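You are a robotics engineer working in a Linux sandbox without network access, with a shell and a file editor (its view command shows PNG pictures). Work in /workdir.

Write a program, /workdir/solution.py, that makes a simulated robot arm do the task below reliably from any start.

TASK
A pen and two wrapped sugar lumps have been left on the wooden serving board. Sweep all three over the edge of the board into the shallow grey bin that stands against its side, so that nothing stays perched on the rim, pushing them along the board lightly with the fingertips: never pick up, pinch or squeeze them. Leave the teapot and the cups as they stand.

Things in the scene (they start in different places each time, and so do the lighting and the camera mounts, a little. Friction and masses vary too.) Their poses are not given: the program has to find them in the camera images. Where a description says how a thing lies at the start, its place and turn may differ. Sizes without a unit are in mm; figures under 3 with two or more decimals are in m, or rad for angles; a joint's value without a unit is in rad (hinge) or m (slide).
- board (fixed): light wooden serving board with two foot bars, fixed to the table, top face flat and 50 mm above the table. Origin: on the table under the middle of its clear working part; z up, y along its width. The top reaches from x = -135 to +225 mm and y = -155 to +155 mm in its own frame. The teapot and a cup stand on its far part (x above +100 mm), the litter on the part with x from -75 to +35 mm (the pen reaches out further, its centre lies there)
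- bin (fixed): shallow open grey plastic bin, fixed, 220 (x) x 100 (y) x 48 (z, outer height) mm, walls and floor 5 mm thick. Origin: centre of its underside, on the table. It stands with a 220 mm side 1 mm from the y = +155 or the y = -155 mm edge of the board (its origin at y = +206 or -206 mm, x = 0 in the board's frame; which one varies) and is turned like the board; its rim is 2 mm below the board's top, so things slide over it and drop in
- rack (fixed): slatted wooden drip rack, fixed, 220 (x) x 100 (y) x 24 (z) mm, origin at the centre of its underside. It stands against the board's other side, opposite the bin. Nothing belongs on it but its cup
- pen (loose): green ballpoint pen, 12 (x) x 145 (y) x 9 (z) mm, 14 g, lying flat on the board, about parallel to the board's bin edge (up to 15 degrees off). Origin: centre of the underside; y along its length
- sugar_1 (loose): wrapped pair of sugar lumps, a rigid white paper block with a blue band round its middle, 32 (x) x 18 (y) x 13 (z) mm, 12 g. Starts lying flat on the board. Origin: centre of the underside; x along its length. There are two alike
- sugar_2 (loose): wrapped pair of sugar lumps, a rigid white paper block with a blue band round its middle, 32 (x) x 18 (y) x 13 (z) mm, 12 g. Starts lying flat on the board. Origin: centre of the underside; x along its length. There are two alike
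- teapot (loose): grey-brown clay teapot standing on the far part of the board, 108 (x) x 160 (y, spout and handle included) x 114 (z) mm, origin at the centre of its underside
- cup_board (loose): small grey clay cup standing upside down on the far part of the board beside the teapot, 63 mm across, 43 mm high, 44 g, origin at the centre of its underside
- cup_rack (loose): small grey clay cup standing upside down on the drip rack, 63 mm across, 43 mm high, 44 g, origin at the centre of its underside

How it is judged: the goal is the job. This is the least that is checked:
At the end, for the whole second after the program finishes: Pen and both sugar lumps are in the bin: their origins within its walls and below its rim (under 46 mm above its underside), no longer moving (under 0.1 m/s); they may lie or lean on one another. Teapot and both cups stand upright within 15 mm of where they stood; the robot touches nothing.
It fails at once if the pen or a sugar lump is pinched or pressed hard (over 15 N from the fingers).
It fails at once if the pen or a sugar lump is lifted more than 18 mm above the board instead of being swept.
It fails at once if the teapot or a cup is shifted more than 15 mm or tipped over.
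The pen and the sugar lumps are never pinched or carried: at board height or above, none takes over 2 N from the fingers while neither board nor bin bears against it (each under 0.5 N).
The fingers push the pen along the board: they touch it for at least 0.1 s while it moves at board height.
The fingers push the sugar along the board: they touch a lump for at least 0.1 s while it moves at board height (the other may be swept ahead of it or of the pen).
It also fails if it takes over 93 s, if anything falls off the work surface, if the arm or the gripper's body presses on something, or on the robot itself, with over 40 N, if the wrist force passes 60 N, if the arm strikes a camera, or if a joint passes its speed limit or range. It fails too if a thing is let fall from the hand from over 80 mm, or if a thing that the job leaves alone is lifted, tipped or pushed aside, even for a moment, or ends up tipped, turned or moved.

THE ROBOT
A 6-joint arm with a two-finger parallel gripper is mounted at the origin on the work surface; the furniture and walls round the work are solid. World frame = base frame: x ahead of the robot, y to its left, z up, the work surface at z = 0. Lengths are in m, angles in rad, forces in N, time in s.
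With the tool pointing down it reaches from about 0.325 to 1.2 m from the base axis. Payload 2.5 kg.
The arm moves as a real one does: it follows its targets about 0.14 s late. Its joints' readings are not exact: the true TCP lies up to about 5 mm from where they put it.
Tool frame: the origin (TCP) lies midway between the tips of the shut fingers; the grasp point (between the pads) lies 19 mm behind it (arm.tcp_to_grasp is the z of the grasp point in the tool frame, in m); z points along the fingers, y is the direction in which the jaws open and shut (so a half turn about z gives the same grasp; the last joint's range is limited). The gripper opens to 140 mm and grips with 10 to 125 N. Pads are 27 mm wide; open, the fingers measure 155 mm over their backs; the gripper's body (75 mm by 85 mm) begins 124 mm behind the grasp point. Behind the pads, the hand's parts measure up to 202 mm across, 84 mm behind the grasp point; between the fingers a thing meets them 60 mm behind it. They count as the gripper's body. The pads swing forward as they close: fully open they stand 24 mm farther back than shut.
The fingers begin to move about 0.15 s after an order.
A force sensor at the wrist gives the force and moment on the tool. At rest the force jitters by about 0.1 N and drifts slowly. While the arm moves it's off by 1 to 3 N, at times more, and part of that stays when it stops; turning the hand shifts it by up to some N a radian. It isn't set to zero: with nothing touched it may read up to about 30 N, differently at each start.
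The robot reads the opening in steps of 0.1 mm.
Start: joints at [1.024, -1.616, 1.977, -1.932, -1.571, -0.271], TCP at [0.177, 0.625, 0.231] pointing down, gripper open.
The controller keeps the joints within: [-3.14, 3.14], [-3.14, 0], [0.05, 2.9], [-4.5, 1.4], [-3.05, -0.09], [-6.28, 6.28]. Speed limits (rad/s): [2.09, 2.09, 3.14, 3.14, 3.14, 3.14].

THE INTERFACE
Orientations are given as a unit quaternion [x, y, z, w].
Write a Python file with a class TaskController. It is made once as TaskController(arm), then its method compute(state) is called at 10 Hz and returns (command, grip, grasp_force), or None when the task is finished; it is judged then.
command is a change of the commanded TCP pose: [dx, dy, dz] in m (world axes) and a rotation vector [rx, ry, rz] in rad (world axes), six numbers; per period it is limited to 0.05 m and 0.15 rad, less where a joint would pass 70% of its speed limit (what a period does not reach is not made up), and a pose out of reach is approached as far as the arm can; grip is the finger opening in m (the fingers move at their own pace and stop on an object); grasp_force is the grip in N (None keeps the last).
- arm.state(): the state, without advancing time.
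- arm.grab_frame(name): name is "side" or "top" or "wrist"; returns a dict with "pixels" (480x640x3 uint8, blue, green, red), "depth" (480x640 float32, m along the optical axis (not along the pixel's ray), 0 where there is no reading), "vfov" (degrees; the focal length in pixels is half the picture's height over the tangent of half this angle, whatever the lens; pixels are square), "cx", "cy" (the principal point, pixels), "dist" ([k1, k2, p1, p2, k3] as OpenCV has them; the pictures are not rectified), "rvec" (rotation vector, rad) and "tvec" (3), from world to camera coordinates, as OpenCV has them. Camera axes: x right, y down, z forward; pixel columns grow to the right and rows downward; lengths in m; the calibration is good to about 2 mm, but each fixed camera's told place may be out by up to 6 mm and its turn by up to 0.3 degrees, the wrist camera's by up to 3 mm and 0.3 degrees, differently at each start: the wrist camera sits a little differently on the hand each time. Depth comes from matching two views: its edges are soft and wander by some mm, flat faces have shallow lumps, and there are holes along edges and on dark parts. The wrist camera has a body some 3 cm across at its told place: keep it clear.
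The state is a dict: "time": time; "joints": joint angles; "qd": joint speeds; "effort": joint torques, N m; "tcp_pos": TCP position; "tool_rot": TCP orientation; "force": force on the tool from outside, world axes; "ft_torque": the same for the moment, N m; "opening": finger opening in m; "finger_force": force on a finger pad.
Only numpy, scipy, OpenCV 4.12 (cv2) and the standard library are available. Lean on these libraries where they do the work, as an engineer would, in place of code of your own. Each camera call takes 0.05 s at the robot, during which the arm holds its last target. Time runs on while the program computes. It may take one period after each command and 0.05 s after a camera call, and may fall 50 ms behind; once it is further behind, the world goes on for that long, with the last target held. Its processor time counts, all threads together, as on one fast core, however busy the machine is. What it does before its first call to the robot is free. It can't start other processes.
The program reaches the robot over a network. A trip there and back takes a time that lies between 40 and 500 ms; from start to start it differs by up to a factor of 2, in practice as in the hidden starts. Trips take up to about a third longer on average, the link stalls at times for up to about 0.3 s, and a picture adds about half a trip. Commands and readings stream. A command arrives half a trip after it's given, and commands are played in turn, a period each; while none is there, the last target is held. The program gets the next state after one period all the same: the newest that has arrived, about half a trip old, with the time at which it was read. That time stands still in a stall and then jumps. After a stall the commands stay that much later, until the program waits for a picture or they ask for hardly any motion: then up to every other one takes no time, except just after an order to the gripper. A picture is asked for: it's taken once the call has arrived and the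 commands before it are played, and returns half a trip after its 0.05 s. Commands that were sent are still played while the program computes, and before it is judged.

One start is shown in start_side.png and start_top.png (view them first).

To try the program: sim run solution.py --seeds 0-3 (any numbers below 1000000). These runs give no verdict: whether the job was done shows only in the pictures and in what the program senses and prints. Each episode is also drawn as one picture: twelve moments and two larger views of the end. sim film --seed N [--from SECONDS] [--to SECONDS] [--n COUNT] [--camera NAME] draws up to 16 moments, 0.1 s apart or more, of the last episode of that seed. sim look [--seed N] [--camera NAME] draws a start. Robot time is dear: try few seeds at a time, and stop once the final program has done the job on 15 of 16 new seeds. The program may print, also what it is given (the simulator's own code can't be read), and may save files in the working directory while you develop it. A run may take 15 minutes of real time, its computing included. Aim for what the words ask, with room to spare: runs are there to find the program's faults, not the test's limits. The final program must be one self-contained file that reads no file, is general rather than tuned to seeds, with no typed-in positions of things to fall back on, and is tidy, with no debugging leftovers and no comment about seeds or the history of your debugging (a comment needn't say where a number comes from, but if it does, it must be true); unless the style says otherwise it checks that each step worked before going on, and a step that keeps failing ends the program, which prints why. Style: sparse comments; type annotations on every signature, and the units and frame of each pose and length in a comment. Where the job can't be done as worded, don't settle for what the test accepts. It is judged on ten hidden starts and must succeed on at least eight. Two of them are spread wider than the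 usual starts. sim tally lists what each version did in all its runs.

View /workdir/start_side.png

View /workdir/start_top.png

```bash
cd /workdir; ls -la; sim --help; sim run --help; sim film --help; sim look --help; nproc; python3 -V
```

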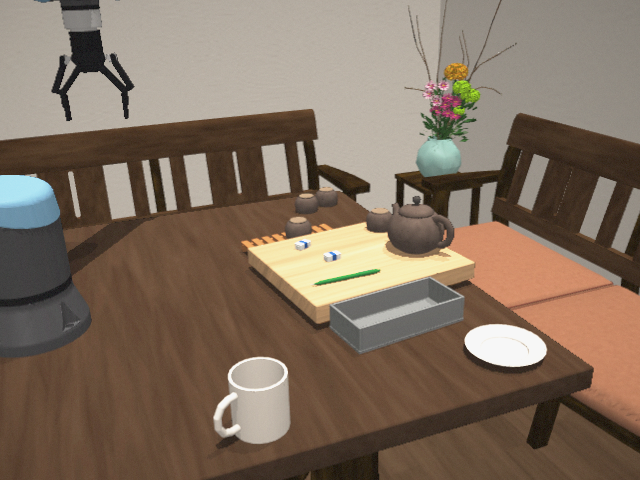

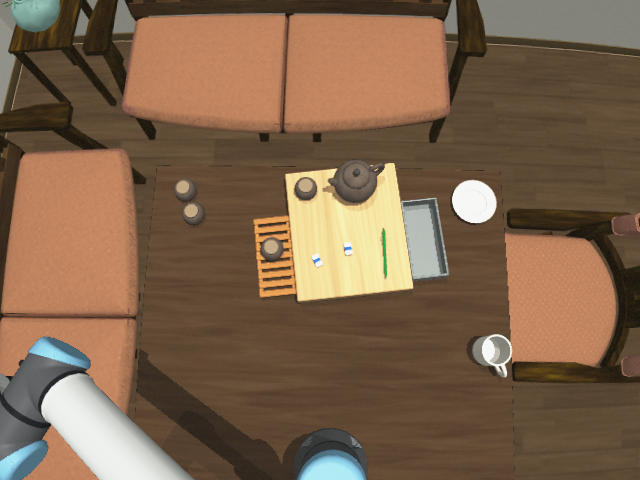

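```text
total 876
drwxr-xr-x  3 agent agent   4096 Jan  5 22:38 .
drwxr-xr-x 23 root  root    4096 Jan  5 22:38 ..
drwxr-xr-x  2 agent agent   4096 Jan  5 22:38 pics
-rw-r--r--  1 agent agent 461206 Jan  1  1970 start_side.png
-rw-r--r--  1 agent agent 418613 Jan  1  1970 start_top.png
usage: sim [-h] {run,look,film,tally} ...

positional arguments:
  {run,look,film,tally}

options:
  -h, --help            show this help message and exit
usage: sim run [-h] [--seeds SEEDS] [--film] program

positional arguments:
  program

options:
  -h, --help     show this help message and exit
  --seeds SEEDS
  --film
usage: sim film [-h] [--seed SEED] [--from START] [--to STOP] [--n N]
                [--camera CAMERA]

options:
  -h, --help       show this help message and exit
  --seed SEED
  --from START
  --to STOP
  --n N
  --camera CAMERA
usage: sim look [-h] [--seed SEED] [--camera CAMERA]

options:
  -h, --help       show this help message and exit
  --seed SEED
  --camera CAMERA
4
Python 3.13.15
```

```bash
cd /workdir; mkdir -p data; cat > cap.py <<'E'
import numpy as np, pickle, time, os
class TaskController:
    def __init__(s, arm):
        s.arm=arm
        print([a for a in dir(arm) if not a.startswith('_')], arm.tcp_to_grasp)
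    def compute(s, st):
        d={n:s.arm.grab_frame(n) for n in ('top','side','wrist')}
        d['st']=st
        print(st, s.arm.state()['time'])
        for n in ('top','side','wrist'): print({k:v for k,v in d[n].items() if k not in('pixels','depth')})
        pickle.dump(d,open('data/cap_%d.pkl'%(abs(d['top']['tvec'][0])*1e7),'wb'))
        return None
E
sim run cap.py --seeds 0-5; ls -lt data pics
```

```text
seed 0: ran (1.75 s)
  peaks (forces smoothed over 0.04 s; joint_speed as a share of its limit): {'wrist_N': 0.04, 'joint_speed': 0.0}
  printed:
    ['MotionError', 'grab_frame', 'state', 'tcp_to_grasp'] -0.0188
    {'time': 0.0, 'joints': array([ 1.02398893, -1.61630589,  1.97742117, -1.93189573, -1.57080131,
           -0.27102881]), 'qd': array([ 3.13064341e-04, -2.87353436e-04, -9.49630085e-04, -5.49849976e-04,
           -7.08847055e-04, -6.12148590e-05]), 'effort': array([ 4.92892555e-02, -4.02198964e+01, -4.46469641e+01, -4.32095511e+00,
           -2.56984687e-02,  2.36554532e-02]), 'tcp_pos': array([0.17701443, 0.62543313, 0.23120294]), 'tool_rot': array([ 7.97588925e-01,  6.03201382e-01, -6.46829316e-06,  5.23755606e-06]), 'force': array([  6.71990846,  12.95336221, -21.69928578]), 'ft_torque': array([ 0.33534754, -0.40510773, -0.13699143]), 'finger_force': 0.0, 'opening': 0.140026} 0.4167
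    {'vfov': 51.90579554689407, 'cx': 323.9899822411014, 'cy': 247.17586433281946, 'dist': array([-0.1377232,  0.       ,  0.       ,  0.       ,  0.       ]), 'rvec': array([ 2.10806429, -2.11725373,  0.22166338]), 'tvec': array([0.03139108, 0.57080232, 1.25725609])}
    {'vfov': 41.560334001781584, 'cx': 322.0187896389118, 'cy': 240.34799933794613, 'dist': array([-0.01152719,  0.        ,  0.        ,  0.        ,  0.        ]), 'rvec': array([ 1.91745954, -0.38654496,  0.2316795 ]), 'tvec': array([-0.51056534,  0.14636321,  1.14313584])}
    {'vfov': 61.036828232461176, 'cx': 326.3653074513941, 'cy': 242.3340070605495, 'dist': array([-0.09180603,  0.        ,  0.        ,  0.        ,  0.        ]), 'rvec': array([-2.90721784,  0.40452393,  0.04157167]), 'tvec': array([-0.01430344,  0.60891566,  0.59411971])}
seed 1: ran (1.76 s)
  peaks (forces smoothed over 0.04 s; joint_speed as a share of its limit): {'wrist_N': 0.04, 'joint_speed': 0.0}
  printed:
    ['MotionError', 'grab_frame', 'state', 'tcp_to_grasp'] -0.0188
    {'time': 0.0, 'joints': array([ 1.02400239, -1.61629355,  1.9774024 , -1.93190913, -1.57079751,
           -0.27099321]), 'qd': array([-0.00024752,  0.00010782, -0.00083007, -0.0002462 ,  0.00085108,
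            0.00064611]), 'effort': array([ 6.21740343e-02, -4.02978106e+01, -4.46175565e+01, -4.31213124e+00,
            3.99594965e-02,  5.52196374e-02]), 'tcp_pos': array([0.17701316, 0.6254499 , 0.2312091 ]), 'tool_rot': array([ 7.97595604e-01,  6.03192550e-01,  2.05670272e-06, -1.77452600e-07]), 'force': array([  1.93938518, -12.32193992,  -5.59472909]), 'ft_torque': array([-0.13255684,  0.04656728, -0.13452548]), 'finger_force': 0.0, 'opening': 0.140026} 0.425
    {'vfov': 51.90579554689407, 'cx': 323.9899822411014, 'cy': 247.17586433281946, 'dist': array([-0.1377232,  0.       ,  0.       ,  0.       ,  0.       ]), 'rvec': array([ 2.10769465, -2.14749242,  0.20074301]), 'tvec': array([0.02204402, 0.53863256, 1.26654009])}
    {'vfov': 41.560334001781584, 'cx': 322.0187896389118, 'cy': 240.34799933794613, 'dist': array([-0.01152719,  0.        ,  0.        ,  0.        ,  0.        ]), 'rvec': array([ 1.95521724, -0.37239153,  0.22971034]), 'tvec': array([-0.51830902,  0.12466291,  1.15040598])}
    {'vfov': 61.036828232461176, 'cx': 326.3653074513941, 'cy': 242.3340070605495, 'dist': array([-0.09180603,  0.        ,  0.        ,  0.        ,  0.        ]), 'rvec': array([-2.90721769,  0.4045235 ,  0.04157175]), 'tvec': array([-0.01430502,  0.60891599,  0.59411706])}
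seed 2: ran (1.72 s)
  peaks (forces smoothed over 0.04 s; joint_speed as a share of its limit): {'wrist_N': 0.04, 'joint_speed': 0.0}
  printed:
    ['MotionError', 'grab_frame', 'state', 'tcp_to_grasp'] -0.0188
    {'time': 0.0, 'joints': array([ 1.02402051, -1.61629309,  1.97741106, -1.93189698, -1.57081216,
           -0.2709824 ]), 'qd': array([-3.48607246e-04, -3.98309617e-04,  3.77674896e-04,  8.00168872e-05,
            4.58279802e-04, -6.57287296e-04]), 'effort': array([ 4.95027053e-02, -4.03501853e+01, -4.46492861e+01, -4.32213960e+00,
           -2.03070690e-02, -4.29114038e-02]), 'tcp_pos': array([0.17700154, 0.62544248, 0.23120169]), 'tool_rot': array([ 7.97593397e-01,  6.03195469e-01, -5.13802834e-06,  1.05423244e-05]), 'force': array([ -0.50209315,  -4.71752474, -18.61458753]), 'ft_torque': array([ 0.14275635,  0.2617139 , -0.06881482]), 'finger_force': 0.0, 'opening': 0.140026} 0.3917
    {'vfov': 51.90579554689407, 'cx': 323.9899822411014, 'cy': 247.17586433281946, 'dist': array([-0.1377232,  0.       ,  0.       ,  0.       ,  0.       ]), 'rvec': array([ 2.08568679, -2.13897164,  0.20899396]), 'tvec': array([0.03085419, 0.55514602, 1.28674358])}
    {'vfov': 41.560334001781584, 'cx': 322.0187896389118, 'cy': 240.34799933794613, 'dist': array([-0.01152719,  0.        ,  0.        ,  0.        ,  0.        ]), 'rvec': array([ 1.91698928, -0.36901299,  0.22764826]), 'tvec': array([-0.51979829,  0.16555509,  1.14766876])}
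    {'vfov': 61.036828232461176, 'cx': 326.3653074513941, 'cy': 242.3340070605495, 'dist': array([-0.09180603,  0.        ,  0.        ,  0.        ,  0.        ]), 'rvec': array([-2.90721772,  0.4045237 ,  0.04157182]), 'tvec': array([-0.01430621,  0.60892073,  0.59411484])}
seed 3: ran (1.91 s)
  peaks (forces smoothed over 0.04 s; joint_speed as a share of its limit): {'wrist_N': 0.04, 'joint_speed': 0.0}
  printed:
    ['MotionError', 'grab_frame', 'state', 'tcp_to_grasp'] -0.0188
    {'time': 0.0, 'joints': array([ 1.02400745, -1.61629552,  1.97739761, -1.93189851, -1.57077939,
           -0.2710003 ]), 'qd': array([-4.82108379e-04,  3.69948407e-04, -4.91127235e-05,  2.41384400e-04,
           -1.93058937e-04, -4.66919057e-04]), 'effort': array([-2.27297665e-04, -4.04381802e+01, -4.46626719e+01, -4.25547964e+00,
            7.73114926e-03, -8.63209646e-03]), 'tcp_pos': array([0.17700377, 0.62545314, 0.23121219]), 'tool_rot': array([ 7.97591938e-01,  6.03197398e-01, -3.07180653e-06, -7.89179987e-06]), 'force': array([ 6.10588712, -0.03021111,  0.55915758]), 'ft_torque': array([-0.00368759, -0.07917727, -0.03870919]), 'finger_force': 0.0, 'opening': 0.140026} 0.5583
    {'vfov': 51.90579554689407, 'cx': 323.9899822411014, 'cy': 247.17586433281946, 'dist': array([-0.1377232,  0.       ,  0.       ,  0.       ,  0.       ]), 'rvec': array([ 2.10626482, -2.13335315,  0.19782579]), 'tvec': array([0.02358385, 0.55350837, 1.28566231])}
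    {'vfov': 41.560334001781584, 'cx': 322.0187896389118, 'cy': 240.34799933794613, 'dist': array([-0.01152719,  0.        ,  0.        ,  0.        ,  0.        ]), 'rvec': array([ 1.9439277 , -0.34118415,  0.26730494]), 'tvec': array([-0.52187023,  0.11481667,  1.15132925])}
    {'vfov': 61.036828232461176, 'cx': 326.3653074513941, 'cy': 242.3340070605495, 'dist': array([-0.09180603,  0.        ,  0.        ,  0.        ,  0.        ]), 'rvec': array([-2.90721765,  0.40452394,  0.04157178]), 'tvec': array([-0.01430413,  0.6089168 ,  0.59411837])}
seed 4: ran (1.74 s)
  peaks (forces smoothed over 0.04 s; joint_speed as a share of its limit): {'wrist_N': 0.04, 'joint_speed': 0.0}
  printed:
    ['MotionError', 'grab_frame', 'state', 'tcp_to_grasp'] -0.0188
    {'time': 0.0, 'joints': array([ 1.02400556, -1.61629299,  1.97740725, -1.93188772, -1.5707947 ,
           -0.27100122]), 'qd': array([-0.0001809 ,  0.00015688, -0.00036841, -0.00057431, -0.00040707,
            0.00013162]), 'effort': array([ 3.91406070e-02, -4.03962865e+01, -4.46629380e+01, -4.29857710e+00,
           -7.34443862e-02, -3.26256527e-02]), 'tcp_pos': array([0.17700489, 0.62544209, 0.231203  ]), 'tool_rot': array([ 7.97592231e-01,  6.03197010e-01, -1.09366778e-05,  3.44974379e-06]), 'force': array([-15.18975899,  -1.26529197,  -4.59763365]), 'ft_torque': array([ 0.01342414,  0.47741153, -0.1606932 ]), 'finger_force': 0.0, 'opening': 0.140026} 0.4083
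    {'vfov': 51.90579554689407, 'cx': 323.9899822411014, 'cy': 247.17586433281946, 'dist': array([-0.1377232,  0.       ,  0.       ,  0.       ,  0.       ]), 'rvec': array([ 2.03266771, -2.18788246,  0.22368866]), 'tvec': array([0.04893926, 0.5712552 , 1.24824769])}
    {'vfov': 41.560334001781584, 'cx': 322.0187896389118, 'cy': 240.34799933794613, 'dist': array([-0.01152719,  0.        ,  0.        ,  0.        ,  0.        ]), 'rvec': array([ 1.93732529, -0.35459557,  0.26596211]), 'tvec': array([-0.5302767 ,  0.13713843,  1.14138713])}
    {'vfov': 61.036828232461176, 'cx': 326.3653074513941, 'cy': 242.3340070605495, 'dist': array([-0.09180603,  0.        ,  0.        ,  0.        ,  0.        ]), 'rvec': array([-2.90721771,  0.40452383,  0.04157167]), 'tvec': array([-0.01430516,  0.60891484,  0.59411665])}
seed 5: ran (1.87 s)
  peaks (forces smoothed over 0.04 s; joint_speed as a share of its limit): {'wrist_N': 0.04, 'joint_speed': 0.0}
  printed:
    ['MotionError', 'grab_frame', 'state', 'tcp_to_grasp'] -0.0188
    {'time': 0.0, 'joints': array([ 1.02400847, -1.61630726,  1.97740375, -1.93191904, -1.57079214,
           -0.27101813]), 'qd': array([ 1.27970275e-04,  8.20454349e-04, -5.33039775e-04, -9.35996108e-04,
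            2.16925964e-04, -7.39606231e-05]), 'effort': array([ 4.50177987e-02, -4.05051853e+01, -4.47224509e+01, -4.27119132e+00,
           -8.93915886e-02,  2.75509250e-02]), 'tcp_pos': array([0.17700881, 0.62545379, 0.23121799]), 'tool_rot': array([ 7.97586253e-01,  6.03204914e-01,  1.14239129e-05, -6.76572575e-06]), 'force': array([  2.97983388, -15.24144956,  -2.97449983]), 'ft_torque': array([-0.90819585, -0.30063754,  0.62092932]), 'finger_force': 0.0, 'opening': 0.140026} 0.525
    {'vfov': 51.90579554689407, 'cx': 323.9899822411014, 'cy': 247.17586433281946, 'dist': array([-0.1377232,  0.       ,  0.       ,  0.       ,  0.       ]), 'rvec': array([ 2.06874674, -2.14707346,  0.22759541]), 'tvec': array([0.03413914, 0.560512  , 1.27987061])}
    {'vfov': 41.560334001781584, 'cx': 322.0187896389118, 'cy': 240.34799933794613, 'dist': array([-0.01152719,  0.        ,  0.        ,  0.        ,  0.        ]), 'rvec': array([ 1.92526938, -0.35195658,  0.21108246]), 'tvec': array([-0.50531898,  0.14617056,  1.15798496])}
    {'vfov': 61.036828232461176, 'cx': 326.3653074513941, 'cy': 242.3340070605495, 'dist': array([-0.09180603,  0.        ,  0.        ,  0.        ,  0.        ]), 'rvec': array([-2.90721775,  0.40452379,  0.04157172]), 'tvec': array([-0.01430529,  0.60892047,  0.59411673])}
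6 run
data:
total 37824
-rw-r--r-- 1 agent agent 6452999 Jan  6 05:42 cap_489392.pkl
-rw-r--r-- 1 agent agent 6452999 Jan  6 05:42 cap_341391.pkl
-rw-r--r-- 1 agent agent 6452999 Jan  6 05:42 cap_235838.pkl
-rw-r--r-- 1 agent agent 6452999 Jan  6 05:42 cap_220440.pkl
-rw-r--r-- 1 agent agent 6452999 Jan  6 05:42 cap_313910.pkl
-rw-r--r-- 1 agent agent 6452999 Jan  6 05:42 cap_308541.pkl

pics:
total 0
```

```bash
cd /workdir; cat > v.py <<'E'
import numpy as np, pickle, glob, cv2
from scipy.spatial.transform import Rotation as R
fs=sorted(glob.glob('data/cap_*.pkl'))
def cloud(f):
    fl=240/np.tan(np.radians(f['vfov'])/2);K=np.array([[fl,0,f['cx']],[0,fl,f['cy']],[0,0,1]])
    uv=np.stack(np.meshgrid(np.arange(640),np.arange(480)),-1).astype(np.float32).reshape(-1,1,2)
    n=cv2.undistortPoints(uv,K,f['dist']).reshape(480,640,2)
    p=np.dstack([n,np.ones((480,640))])*f['depth'][...,None]
    return (p-f['tvec'])@R.from_rotvec(f['rvec']).as_matrix()
ims=[]
for fn in fs:
    d=pickle.load(open(fn,'rb'));P=cloud(d['top'])
    z=cv2.applyColorMap(np.clip((P[...,2]+.02)/.12*255,0,255).astype(np.uint8),cv2.COLORMAP_JET); z[d['top']['depth']==0]=0
    ims.append(np.hstack([d['top']['pixels'][110:350,180:500],z[110:350,180:500]]))
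    for n in('top','side','wrist'):
        f=d[n];Rm=R.from_rotvec(f['rvec']).as_matrix();c=-Rm.T@f['tvec'];print(n,c.round(3),end=' ')
    print()
Rt=R.from_quat(d['st']['tool_rot']).as_matrix()
print(Rt.T@(c-d['st']['tcp_pos']),'\n',Rt.T@Rm.T,'\n',Rt)
cv2.imwrite('pics/a.png',cv2.resize(np.vstack([np.hstack(ims[i:i+2]) for i in(0,2,4)]),None,fx=1.4,fy=1.4))
cv2.imwrite('pics/b.png',d['wrist']['pixels'])
E
python3 v.py
```

View /workdir/pics/a.png

View /workdir/pics/b.png

```text
top [0.299 0.021 1.343] side [ 0.126 -1.126  0.57 ] wrist [0.21  0.687 0.456] 
top [0.301 0.013 1.367] side [ 0.108 -1.133  0.562] wrist [0.21  0.687 0.456] 
top [0.286 0.013 1.372] side [ 0.131 -1.131  0.565] wrist [0.21  0.687 0.456] 
top [0.3   0.031 1.348] side [ 0.108 -1.131  0.547] wrist [0.21  0.687 0.456] 
top [0.276 0.019 1.37 ] side [ 0.137 -1.136  0.556] wrist [0.21  0.687 0.456] 
top [0.302 0.019 1.34 ] side [ 0.115 -1.124  0.571] wrist [0.21  0.687 0.456] 
[ 0.06845709  0.01458473 -0.22437146] 
 [[-6.78079526e-04 -9.78449646e-01 -2.06484456e-01]
 [ 9.99999668e-01 -7.56606624e-04  3.01340760e-04]
 [-4.51074267e-04 -2.06484183e-01  9.78449834e-01]] 
 [[ 2.72306735e-01  9.62210498e-01 -1.32842682e-05]
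 [ 9.62210498e-01 -2.72306735e-01 -1.86969203e-05]
 [-2.16077687e-05 -7.69096495e-06 -1.00000000e+00]]
```

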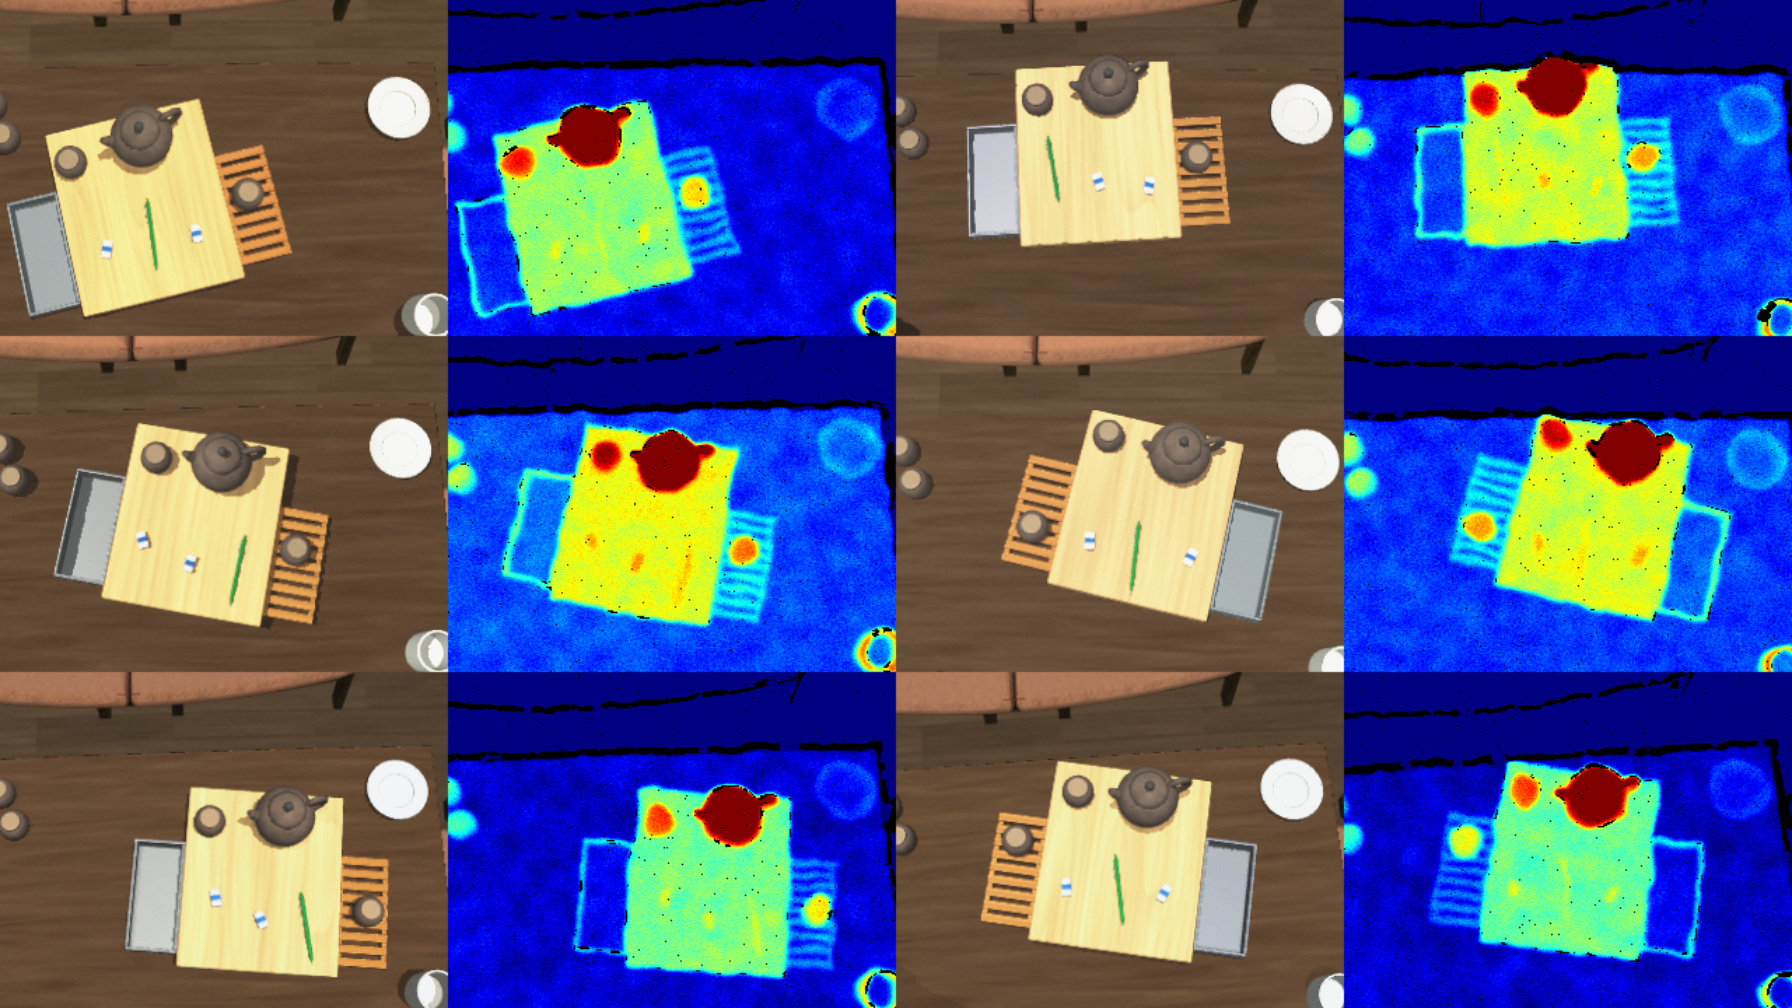

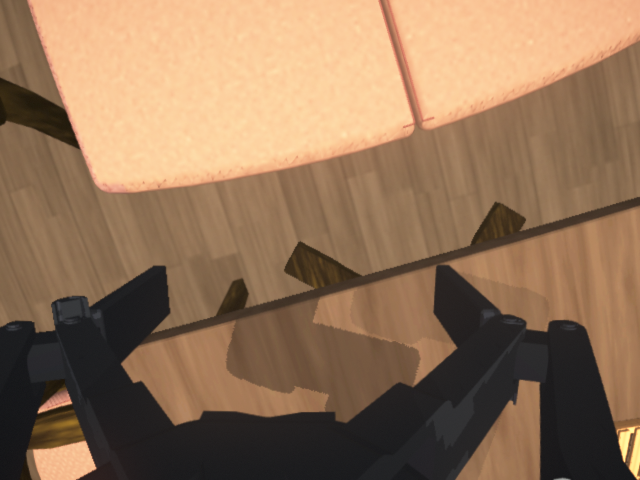

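```bash
cd /workdir; cat > exp.py <<'E'
import numpy as np, pickle, cv2
from scipy.spatial.transform import Rotation as R
def rays(f):
    fl=240/np.tan(np.radians(f['vfov'])/2);K=np.array([[fl,0,f['cx']],[0,fl,f['cy']],[0,0,1]])
    uv=np.stack(np.meshgrid(np.arange(640),np.arange(480)),-1).astype(np.float32).reshape(-1,1,2)
    n=cv2.undistortPoints(uv,K,f['dist']).reshape(480,640,2); M=R.from_rotvec(f['rvec']).as_matrix()
    return -M.T@f['tvec'], np.dstack([n,np.ones((480,640))])@M
def down(y): return R.from_euler('z',y)*R.from_euler('x',np.pi)
class TaskController:
    def __init__(s, arm): s.arm=arm; s.g=None; s.grip=.14
    def compute(s, st):
        s.st=st
        if s.g is None: s.p=st['tcp_pos'].copy(); s.r=R.from_quat(st['tool_rot']); s.g=s.run()
        c=next(s.g,None)
        return None if c is None else (c,s.grip,10)
    def step(s,p,r):
        c=np.r_[p-s.p,(r*s.r.inv()).as_rotvec()]; s.p=np.array(p);s.r=r; return c
    def move(s,p,y,v=.25):
        p0,r0=s.p,s.r; w=(down(y)*r0.inv()).as_rotvec(); n=int(max(np.linalg.norm(p-p0)/v,np.linalg.norm(w)/.8,.5)*10)
        for i in range(1,n+1):
            u=i/n;u=u*u*(3-2*u); yield s.step(p0+u*(p-p0),R.from_rotvec(w*u)*r0)
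        for i in range(10):
            yield np.zeros(6)
            if i in(1,3,5,9):print('  ',i,((s.st['tcp_pos']-s.p)*1e3).round(2),end='')
        print(s.st['joints'].round(2), s.st['opening'])
    def snap(s,k): s.d[k]={n:s.arm.grab_frame(n) for n in('top','side','wrist')}; s.d[k]['st']=s.arm.state()
    def run(s):
        s.d={}; s.snap('start'); f=s.d['start']['top']; o,r=rays(f); hsv=cv2.cvtColor(f['pixels'],cv2.COLOR_BGR2HSV)
        z=o[2]+r[...,2]*f['depth']
        m=((abs(z-.05)<.02)&(hsv[...,2]>170)&(hsv[...,0]>17)&(hsv[...,0]<35)&(hsv[...,1]>40)).astype(np.uint8)
        n,l,stt,_=cv2.connectedComponentsWithStats(m); m=l==1+np.argmax(stt[1:,4])
        P=(o+r[m]*((.05-o[2])/r[m][:,2:]))[:,:2]
        c,(a,b),an=cv2.minAreaRect(P.astype(np.float32)); an=np.radians((an+(90 if b>a else 0)+90)%180-90); print(c,a,b,an)
        ex=np.array([np.cos(an),np.sin(an)]);ey=np.array([-ex[1],ex[0]]);org=np.array(c)-.045*ex
        Q=(o+r*((.024-o[2])/r[...,2:]))[...,:2]-org
        sat=[np.median(hsv[...,1][(abs(Q@ex)<.09)&(abs(Q@ey-k*.206)<.03)]) for k in(1,-1)]; side=1 if sat[0]<sat[1] else -1
        print(sat); ey=ey*side; yaw=np.arctan2(ey[1],ey[0]); W=lambda x,y,z:np.r_[org+x*ex+y*ey,z]
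        yield from s.move(W(0,.07,.25),yaw); s.snap('survey')
        s.grip=0
        yield from s.move(W(-.11,.05,.12),yaw); yield from s.move(W(-.11,.05,.062),yaw); s.snap('low')
        for g,x,y in((0,-.11,.05),(.014,-.11,.05),(.06,-.07,.05),(.014,-.11,-.14),(.014,-.11,.14),(.014,.03,.14)):
            s.grip=g
            yield from s.move(np.r_[s.p[:2],.09],yaw); yield from s.move(W(x,y,.09),yaw); yield from s.move(W(x,y,.058),yaw)
            f0=s.st['force'].copy(); log=[]
            for i in range(50):
                df=s.st['force']-f0; log.append((round(s.p[2]*1e3,1),round(s.st['tcp_pos'][2]*1e3,2),round(df[2],1)))
                if df[2]>3: break
                yield s.step(s.p-[0,0,.0003],s.r)
            for i in range(4):
                yield np.zeros(6); df=s.st['force']-f0; log.append((round(s.p[2]*1e3,1),round(s.st['tcp_pos'][2]*1e3,2),round(df[2],1)))
            print(g,x,y,np.array(log)[:-10:2,2].tolist(),np.array(log[-10:]).tolist())
            yield from s.move(s.p+[0,0,.003],yaw); s.snap('g%g_%g'%(g,y))
        pickle.dump(s.d,open('data/exp_%d.pkl'%side,'wb'))
E
sim run exp.py --seeds 0-0; ls data pics; for s in 10 11 12 13 14 15 16 17 18 19 20 21; do sim look --seed $s --camera top; done
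```

```text
seed 0: ran (70.4 s, 0.06 s of it while the program computed)
  peaks (forces smoothed over 0.04 s; joint_speed as a share of its limit): {'wrist_N': 37.49, 'joint_speed': 0.41}
  printed:
    (0.6057422161102295, -0.06680235266685486) 0.3095739185810089 0.3582705855369568 -0.24525702953006773
    [np.float64(135.0), np.float64(16.0)]
       1 [-0.29  0.59 -0.03]   3 [-0.02  0.04  0.01]   5 [0.   0.02 0.03]   9 [0.01 0.02 0.01][-0.54 -1.79  2.09 -1.87 -1.57  1.28] 0.140026
       1 [ 2.47 -0.98  3.32]   3 [ 0.07 -0.01  0.15]   5 [0.01 0.01 0.03]   9 [-0.02  0.02 -0.  ][-0.57 -1.91  2.42 -2.08 -1.57  1.25] 0.0
       1 [-0.27  0.16  2.08]   3 [-0.06  0.04  0.07]   5 [-0.02  0.02  0.  ]   9 [0.01 0.01 0.02][-0.57 -1.83  2.49 -2.23 -1.57  1.25] 0.0
       1 [ 0.14 -0.08 -0.86]   3 [ 0.02 -0.   -0.01]   5 [0.   0.01 0.01]   9 [-0.    0.    0.02][-0.57 -1.87  2.46 -2.16 -1.57  1.25] 0.0
       1 [0.   0.   0.01]   3 [-0.01  0.01  0.  ]   5 [0.   0.01 0.02]   9 [-0.    0.01  0.01][-0.57 -1.87  2.46 -2.16 -1.57  1.25] 0.0
       1 [-0.15  0.1   1.05]   3 [-0.03  0.05  0.03]   5 [-0.01  0.03  0.  ]   9 [0.   0.03 0.02][-0.57 -1.82  2.49 -2.25 -1.57  1.25] 0.0
    0 -0.11 0.05 [0.0, 0.3, 0.1, 0.1, -0.1, -0.0, -0.0, 0.1, 0.0, 0.1, -0.2, 0.0] [[51.1, 51.73, 0.1], [50.8, 51.43, -0.1], [50.5, 51.13, 0.0], [50.2, 50.83, 0.2], [49.9, 50.52, -0.0], [49.6, 50.33, 3.7], [49.6, 50.26, 12.8], [49.6, 50.19, 24.3], [49.6, 50.19, 27.9], [49.6, 50.19, 28.5]]
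       1 [ 0.02  0.01 -0.26]   3 [-0.  0.  0.]   5 [-0.01  0.02  0.01]   9 [0.   0.01 0.02][-0.57 -1.81  2.5  -2.26 -1.57  1.25] 0.0
       1 [ 0.22 -0.11 -1.15]   3 [ 0.03 -0.   -0.03]   5 [-0.    0.01  0.01]   9 [-0.    0.01  0.02][-0.57 -1.87  2.46 -2.16 -1.57  1.25] 0.013992000000000001
       1 [-0.01  0.02  0.01]   3 [-0.01  0.01  0.01]   5 [0.   0.02 0.01]   9 [0.01 0.02 0.01][-0.57 -1.87  2.46 -2.16 -1.57  1.25] 0.013992000000000001
       1 [-0.16  0.09  1.18]   3 [-0.02  0.03  0.05]   5 [-0.01  0.02  0.  ]   9 [0.02 0.   0.02][-0.57 -1.82  2.49 -2.25 -1.57  1.25] 0.013992000000000001
    0.014 -0.11 0.05 [0.0, 0.3, -0.1, -0.2, -0.1, -0.1, -0.1, 0.0, 0.0, 0.0, 0.0, 0.4] [[51.1, 51.73, 0.2], [50.8, 51.43, 0.3], [50.5, 51.14, 0.4], [50.2, 50.83, 0.6], [49.9, 50.53, 0.5], [49.6, 50.4, 11.7], [49.6, 50.33, 23.8], [49.6, 50.3, 30.9], [49.6, 50.28, 31.7], [49.6, 50.3, 32.0]]
       1 [-0.01  0.01 -1.02]   3 [ 0.03  0.01 -0.08]   5 [-0.01  0.    0.01]   9 [0.   0.   0.02][-0.57 -1.81  2.5  -2.26 -1.57  1.25] 0.013992000000000001
       1 [ 0.22 -0.11 -1.15]   3 [ 0.02  0.   -0.03]   5 [-0.   -0.    0.01]   9 [-0.02  0.03 -0.01][-0.57 -1.87  2.46 -2.16 -1.57  1.25] 0.059996
       1 [-9.72  2.39  0.14]   3 [-0.71  0.14  0.07]   5 [-0.04  0.03 -0.01]   9 [0.01 0.01 0.01][-0.54 -1.78  2.4  -2.19 -1.57  1.27] 0.059996
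       1 [-0.13  0.08  2.54]   3 [-0.06  0.04  0.09]   5 [-0.01  0.02  0.  ]   9 [0.02 0.01 0.02][-0.54 -1.73  2.43 -2.27 -1.57  1.27] 0.059996
    0.06 -0.07 0.05 [0.0, -0.0, -0.2, -0.2, 0.1, 0.0, -0.0, 0.2, 0.3, 0.1, -0.1, 0.3, 0.1, -0.2, 0.2, 0.3, 0.1] [[48.1, 48.87, 0.0], [47.8, 48.58, 0.1], [47.5, 48.28, -0.1], [47.2, 47.99, 0.0], [46.9, 47.66, 0.3], [46.6, 47.49, 6.9], [46.6, 47.39, 14.5], [46.6, 47.31, 24.9], [46.6, 47.3, 27.2], [46.6, 47.3, 27.6]]
       1 [ 0.04 -0.   -0.21]   3 [0.01 0.02 0.  ]   5 [-0.    0.02  0.01]   9 [0.01 0.01 0.01][-0.54 -1.72  2.44 -2.29 -1.57  1.27] 0.059996
       1 [ 0.25 -0.11 -1.43]   3 [ 0.05 -0.01 -0.02]   5 [0.   0.01 0.  ]   9 [0.   0.01 0.01][-0.54 -1.78  2.4  -2.19 -1.57  1.27] 0.013992000000000001
       1 [-0.07 -4.34  0.07]   3 [-0.03 -0.15 -0.01]   5 [0.01 0.01 0.01]   9 [0.01 0.02 0.01][-0.14 -1.76  2.38 -2.19 -1.57  1.68] 0.013992000000000001
       1 [-0.17  0.03  1.18]   3 [-0.04  0.04  0.04]   5 [0.01 0.01 0.03]   9 [-0.01  0.01  0.01][-0.14 -1.71  2.41 -2.27 -1.57  1.68] 0.013992000000000001
    0.014 -0.11 -0.14 [0.0, -0.0, -0.2, -0.1, 0.1, 0.2, -0.1, -0.2, -0.1, -0.1, 0.1] [[51.4, 52.06, 0.1], [51.1, 51.76, -0.1], [50.8, 51.45, -0.2], [50.5, 51.14, 0.0], [50.2, 50.84, 0.1], [49.9, 50.59, 4.0], [49.9, 50.49, 15.5], [49.9, 50.46, 22.5], [49.9, 50.43, 23.2], [49.9, 50.44, 23.5]]
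       1 [ 0.02  0.01 -0.11]   3 [ 0.01 -0.    0.02]   5 [0.   0.02 0.02]   9 [-0.    0.02  0.01][-0.14 -1.7   2.42 -2.29 -1.57  1.68] 0.013992000000000001
       1 [ 0.26 -0.   -1.12]   3 [ 0.05  0.01 -0.01]   5 [0.   0.02 0.01]   9 [-0.01  0.02  0.  ][-0.14 -1.76  2.38 -2.19 -1.57  1.68] 0.013992000000000001
       1 [ 3.21 11.41  0.08]   3 [0.18 0.6  0.01]   5 [0.01 0.04 0.02]   9 [-0.    0.01  0.01][-0.77 -1.86  2.45 -2.16 -1.57  1.05] 0.013992000000000001
       1 [-0.14  0.14  1.34]   3 [-0.03  0.03  0.05]   5 [-0.01  0.01  0.01]   9 [ 0.02 -0.01  0.03][-0.77 -1.81  2.49 -2.25 -1.57  1.05] 0.013992000000000001
    0.014 -0.11 0.14 [0.0, -0.0, 0.1, 0.1, -0.0, -0.3, -0.1, -0.1, -0.2, -0.2, -0.1, -0.3] [[51.1, 51.75, -0.2], [50.8, 51.45, -0.1], [50.5, 51.15, 0.1], [50.2, 50.84, 0.2], [49.9, 50.55, 0.0], [49.6, 50.41, 10.4], [49.6, 50.34, 22.6], [49.6, 50.3, 30.4], [49.6, 50.3, 31.5], [49.6, 50.29, 31.7]]
       1 [ 0.03 -0.02 -0.1 ]   3 [ 0.01 -0.    0.02]   5 [-0.    0.02  0.01]   9 [-0.    0.02  0.01][-0.77 -1.8   2.5  -2.26 -1.57  1.05] 0.013992000000000001
       1 [ 0.2  -0.17 -1.32]   3 [ 0.04 -0.01 -0.02]   5 [-0.    0.02  0.01]   9 [0.01 0.01 0.02][-0.77 -1.86  2.45 -2.16 -1.57  1.05] 0.013992000000000001
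       1 [-5.4   1.02  0.26]   3 [-0.24  0.07 -0.02]   5 [-0.02  0.01 -0.01]   9 [-0.02  0.01  0.01][-0.64 -1.59  2.23 -2.22 -1.57  1.17] 0.013992000000000001
       1 [-0.14  0.11  1.94]   3 [-0.04  0.06  0.05]   5 [-0.01  0.01  0.  ]   9 [0.   0.02 0.02][-0.64 -1.55  2.26 -2.29 -1.57  1.17] 0.013992000000000001
    0.014 0.03 0.14 [0.0, -0.1, 0.1, 0.2, 0.2, 0.1, -0.2, 0.1, 0.0, 0.2, 0.0, -0.1] [[51.1, 52.05, -0.2], [50.8, 51.75, -0.1], [50.5, 51.44, 0.0], [50.2, 51.15, -0.1], [49.9, 50.85, 0.8], [49.6, 50.72, 9.5], [49.6, 50.65, 17.9], [49.6, 50.61, 26.8], [49.6, 50.57, 32.3], [49.6, 50.57, 32.9]]
       1 [ 0.02  0.   -0.11]   3 [0.   0.02 0.01]   5 [-0.    0.01  0.02]   9 [-0.    0.01  0.01][-0.64 -1.54  2.27 -2.3  -1.57  1.17] 0.013992000000000001
seed 0 drawn, picture: /workdir/pics/film_7_0.png
1 run
data:
cap_220440.pkl
cap_235838.pkl
cap_308541.pkl
cap_313910.pkl
cap_341391.pkl
cap_489392.pkl
exp_-1.pkl

pics:
a.png
b.png
film_7_0.png
picture: /workdir/pics/look_1.png
picture: /workdir/pics/look_2.png
picture: /workdir/pics/look_3.png
picture: /workdir/pics/look_4.png
picture: /workdir/pics/look_5.png
picture: /workdir/pics/look_6.png
picture: /workdir/pics/look_7.png
picture: /workdir/pics/look_8.png
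picture: /workdir/pics/look_9.png
picture: /workdir/pics/look_10.png
picture: /workdir/pics/look_11.png
picture: /workdir/pics/look_12.png
```

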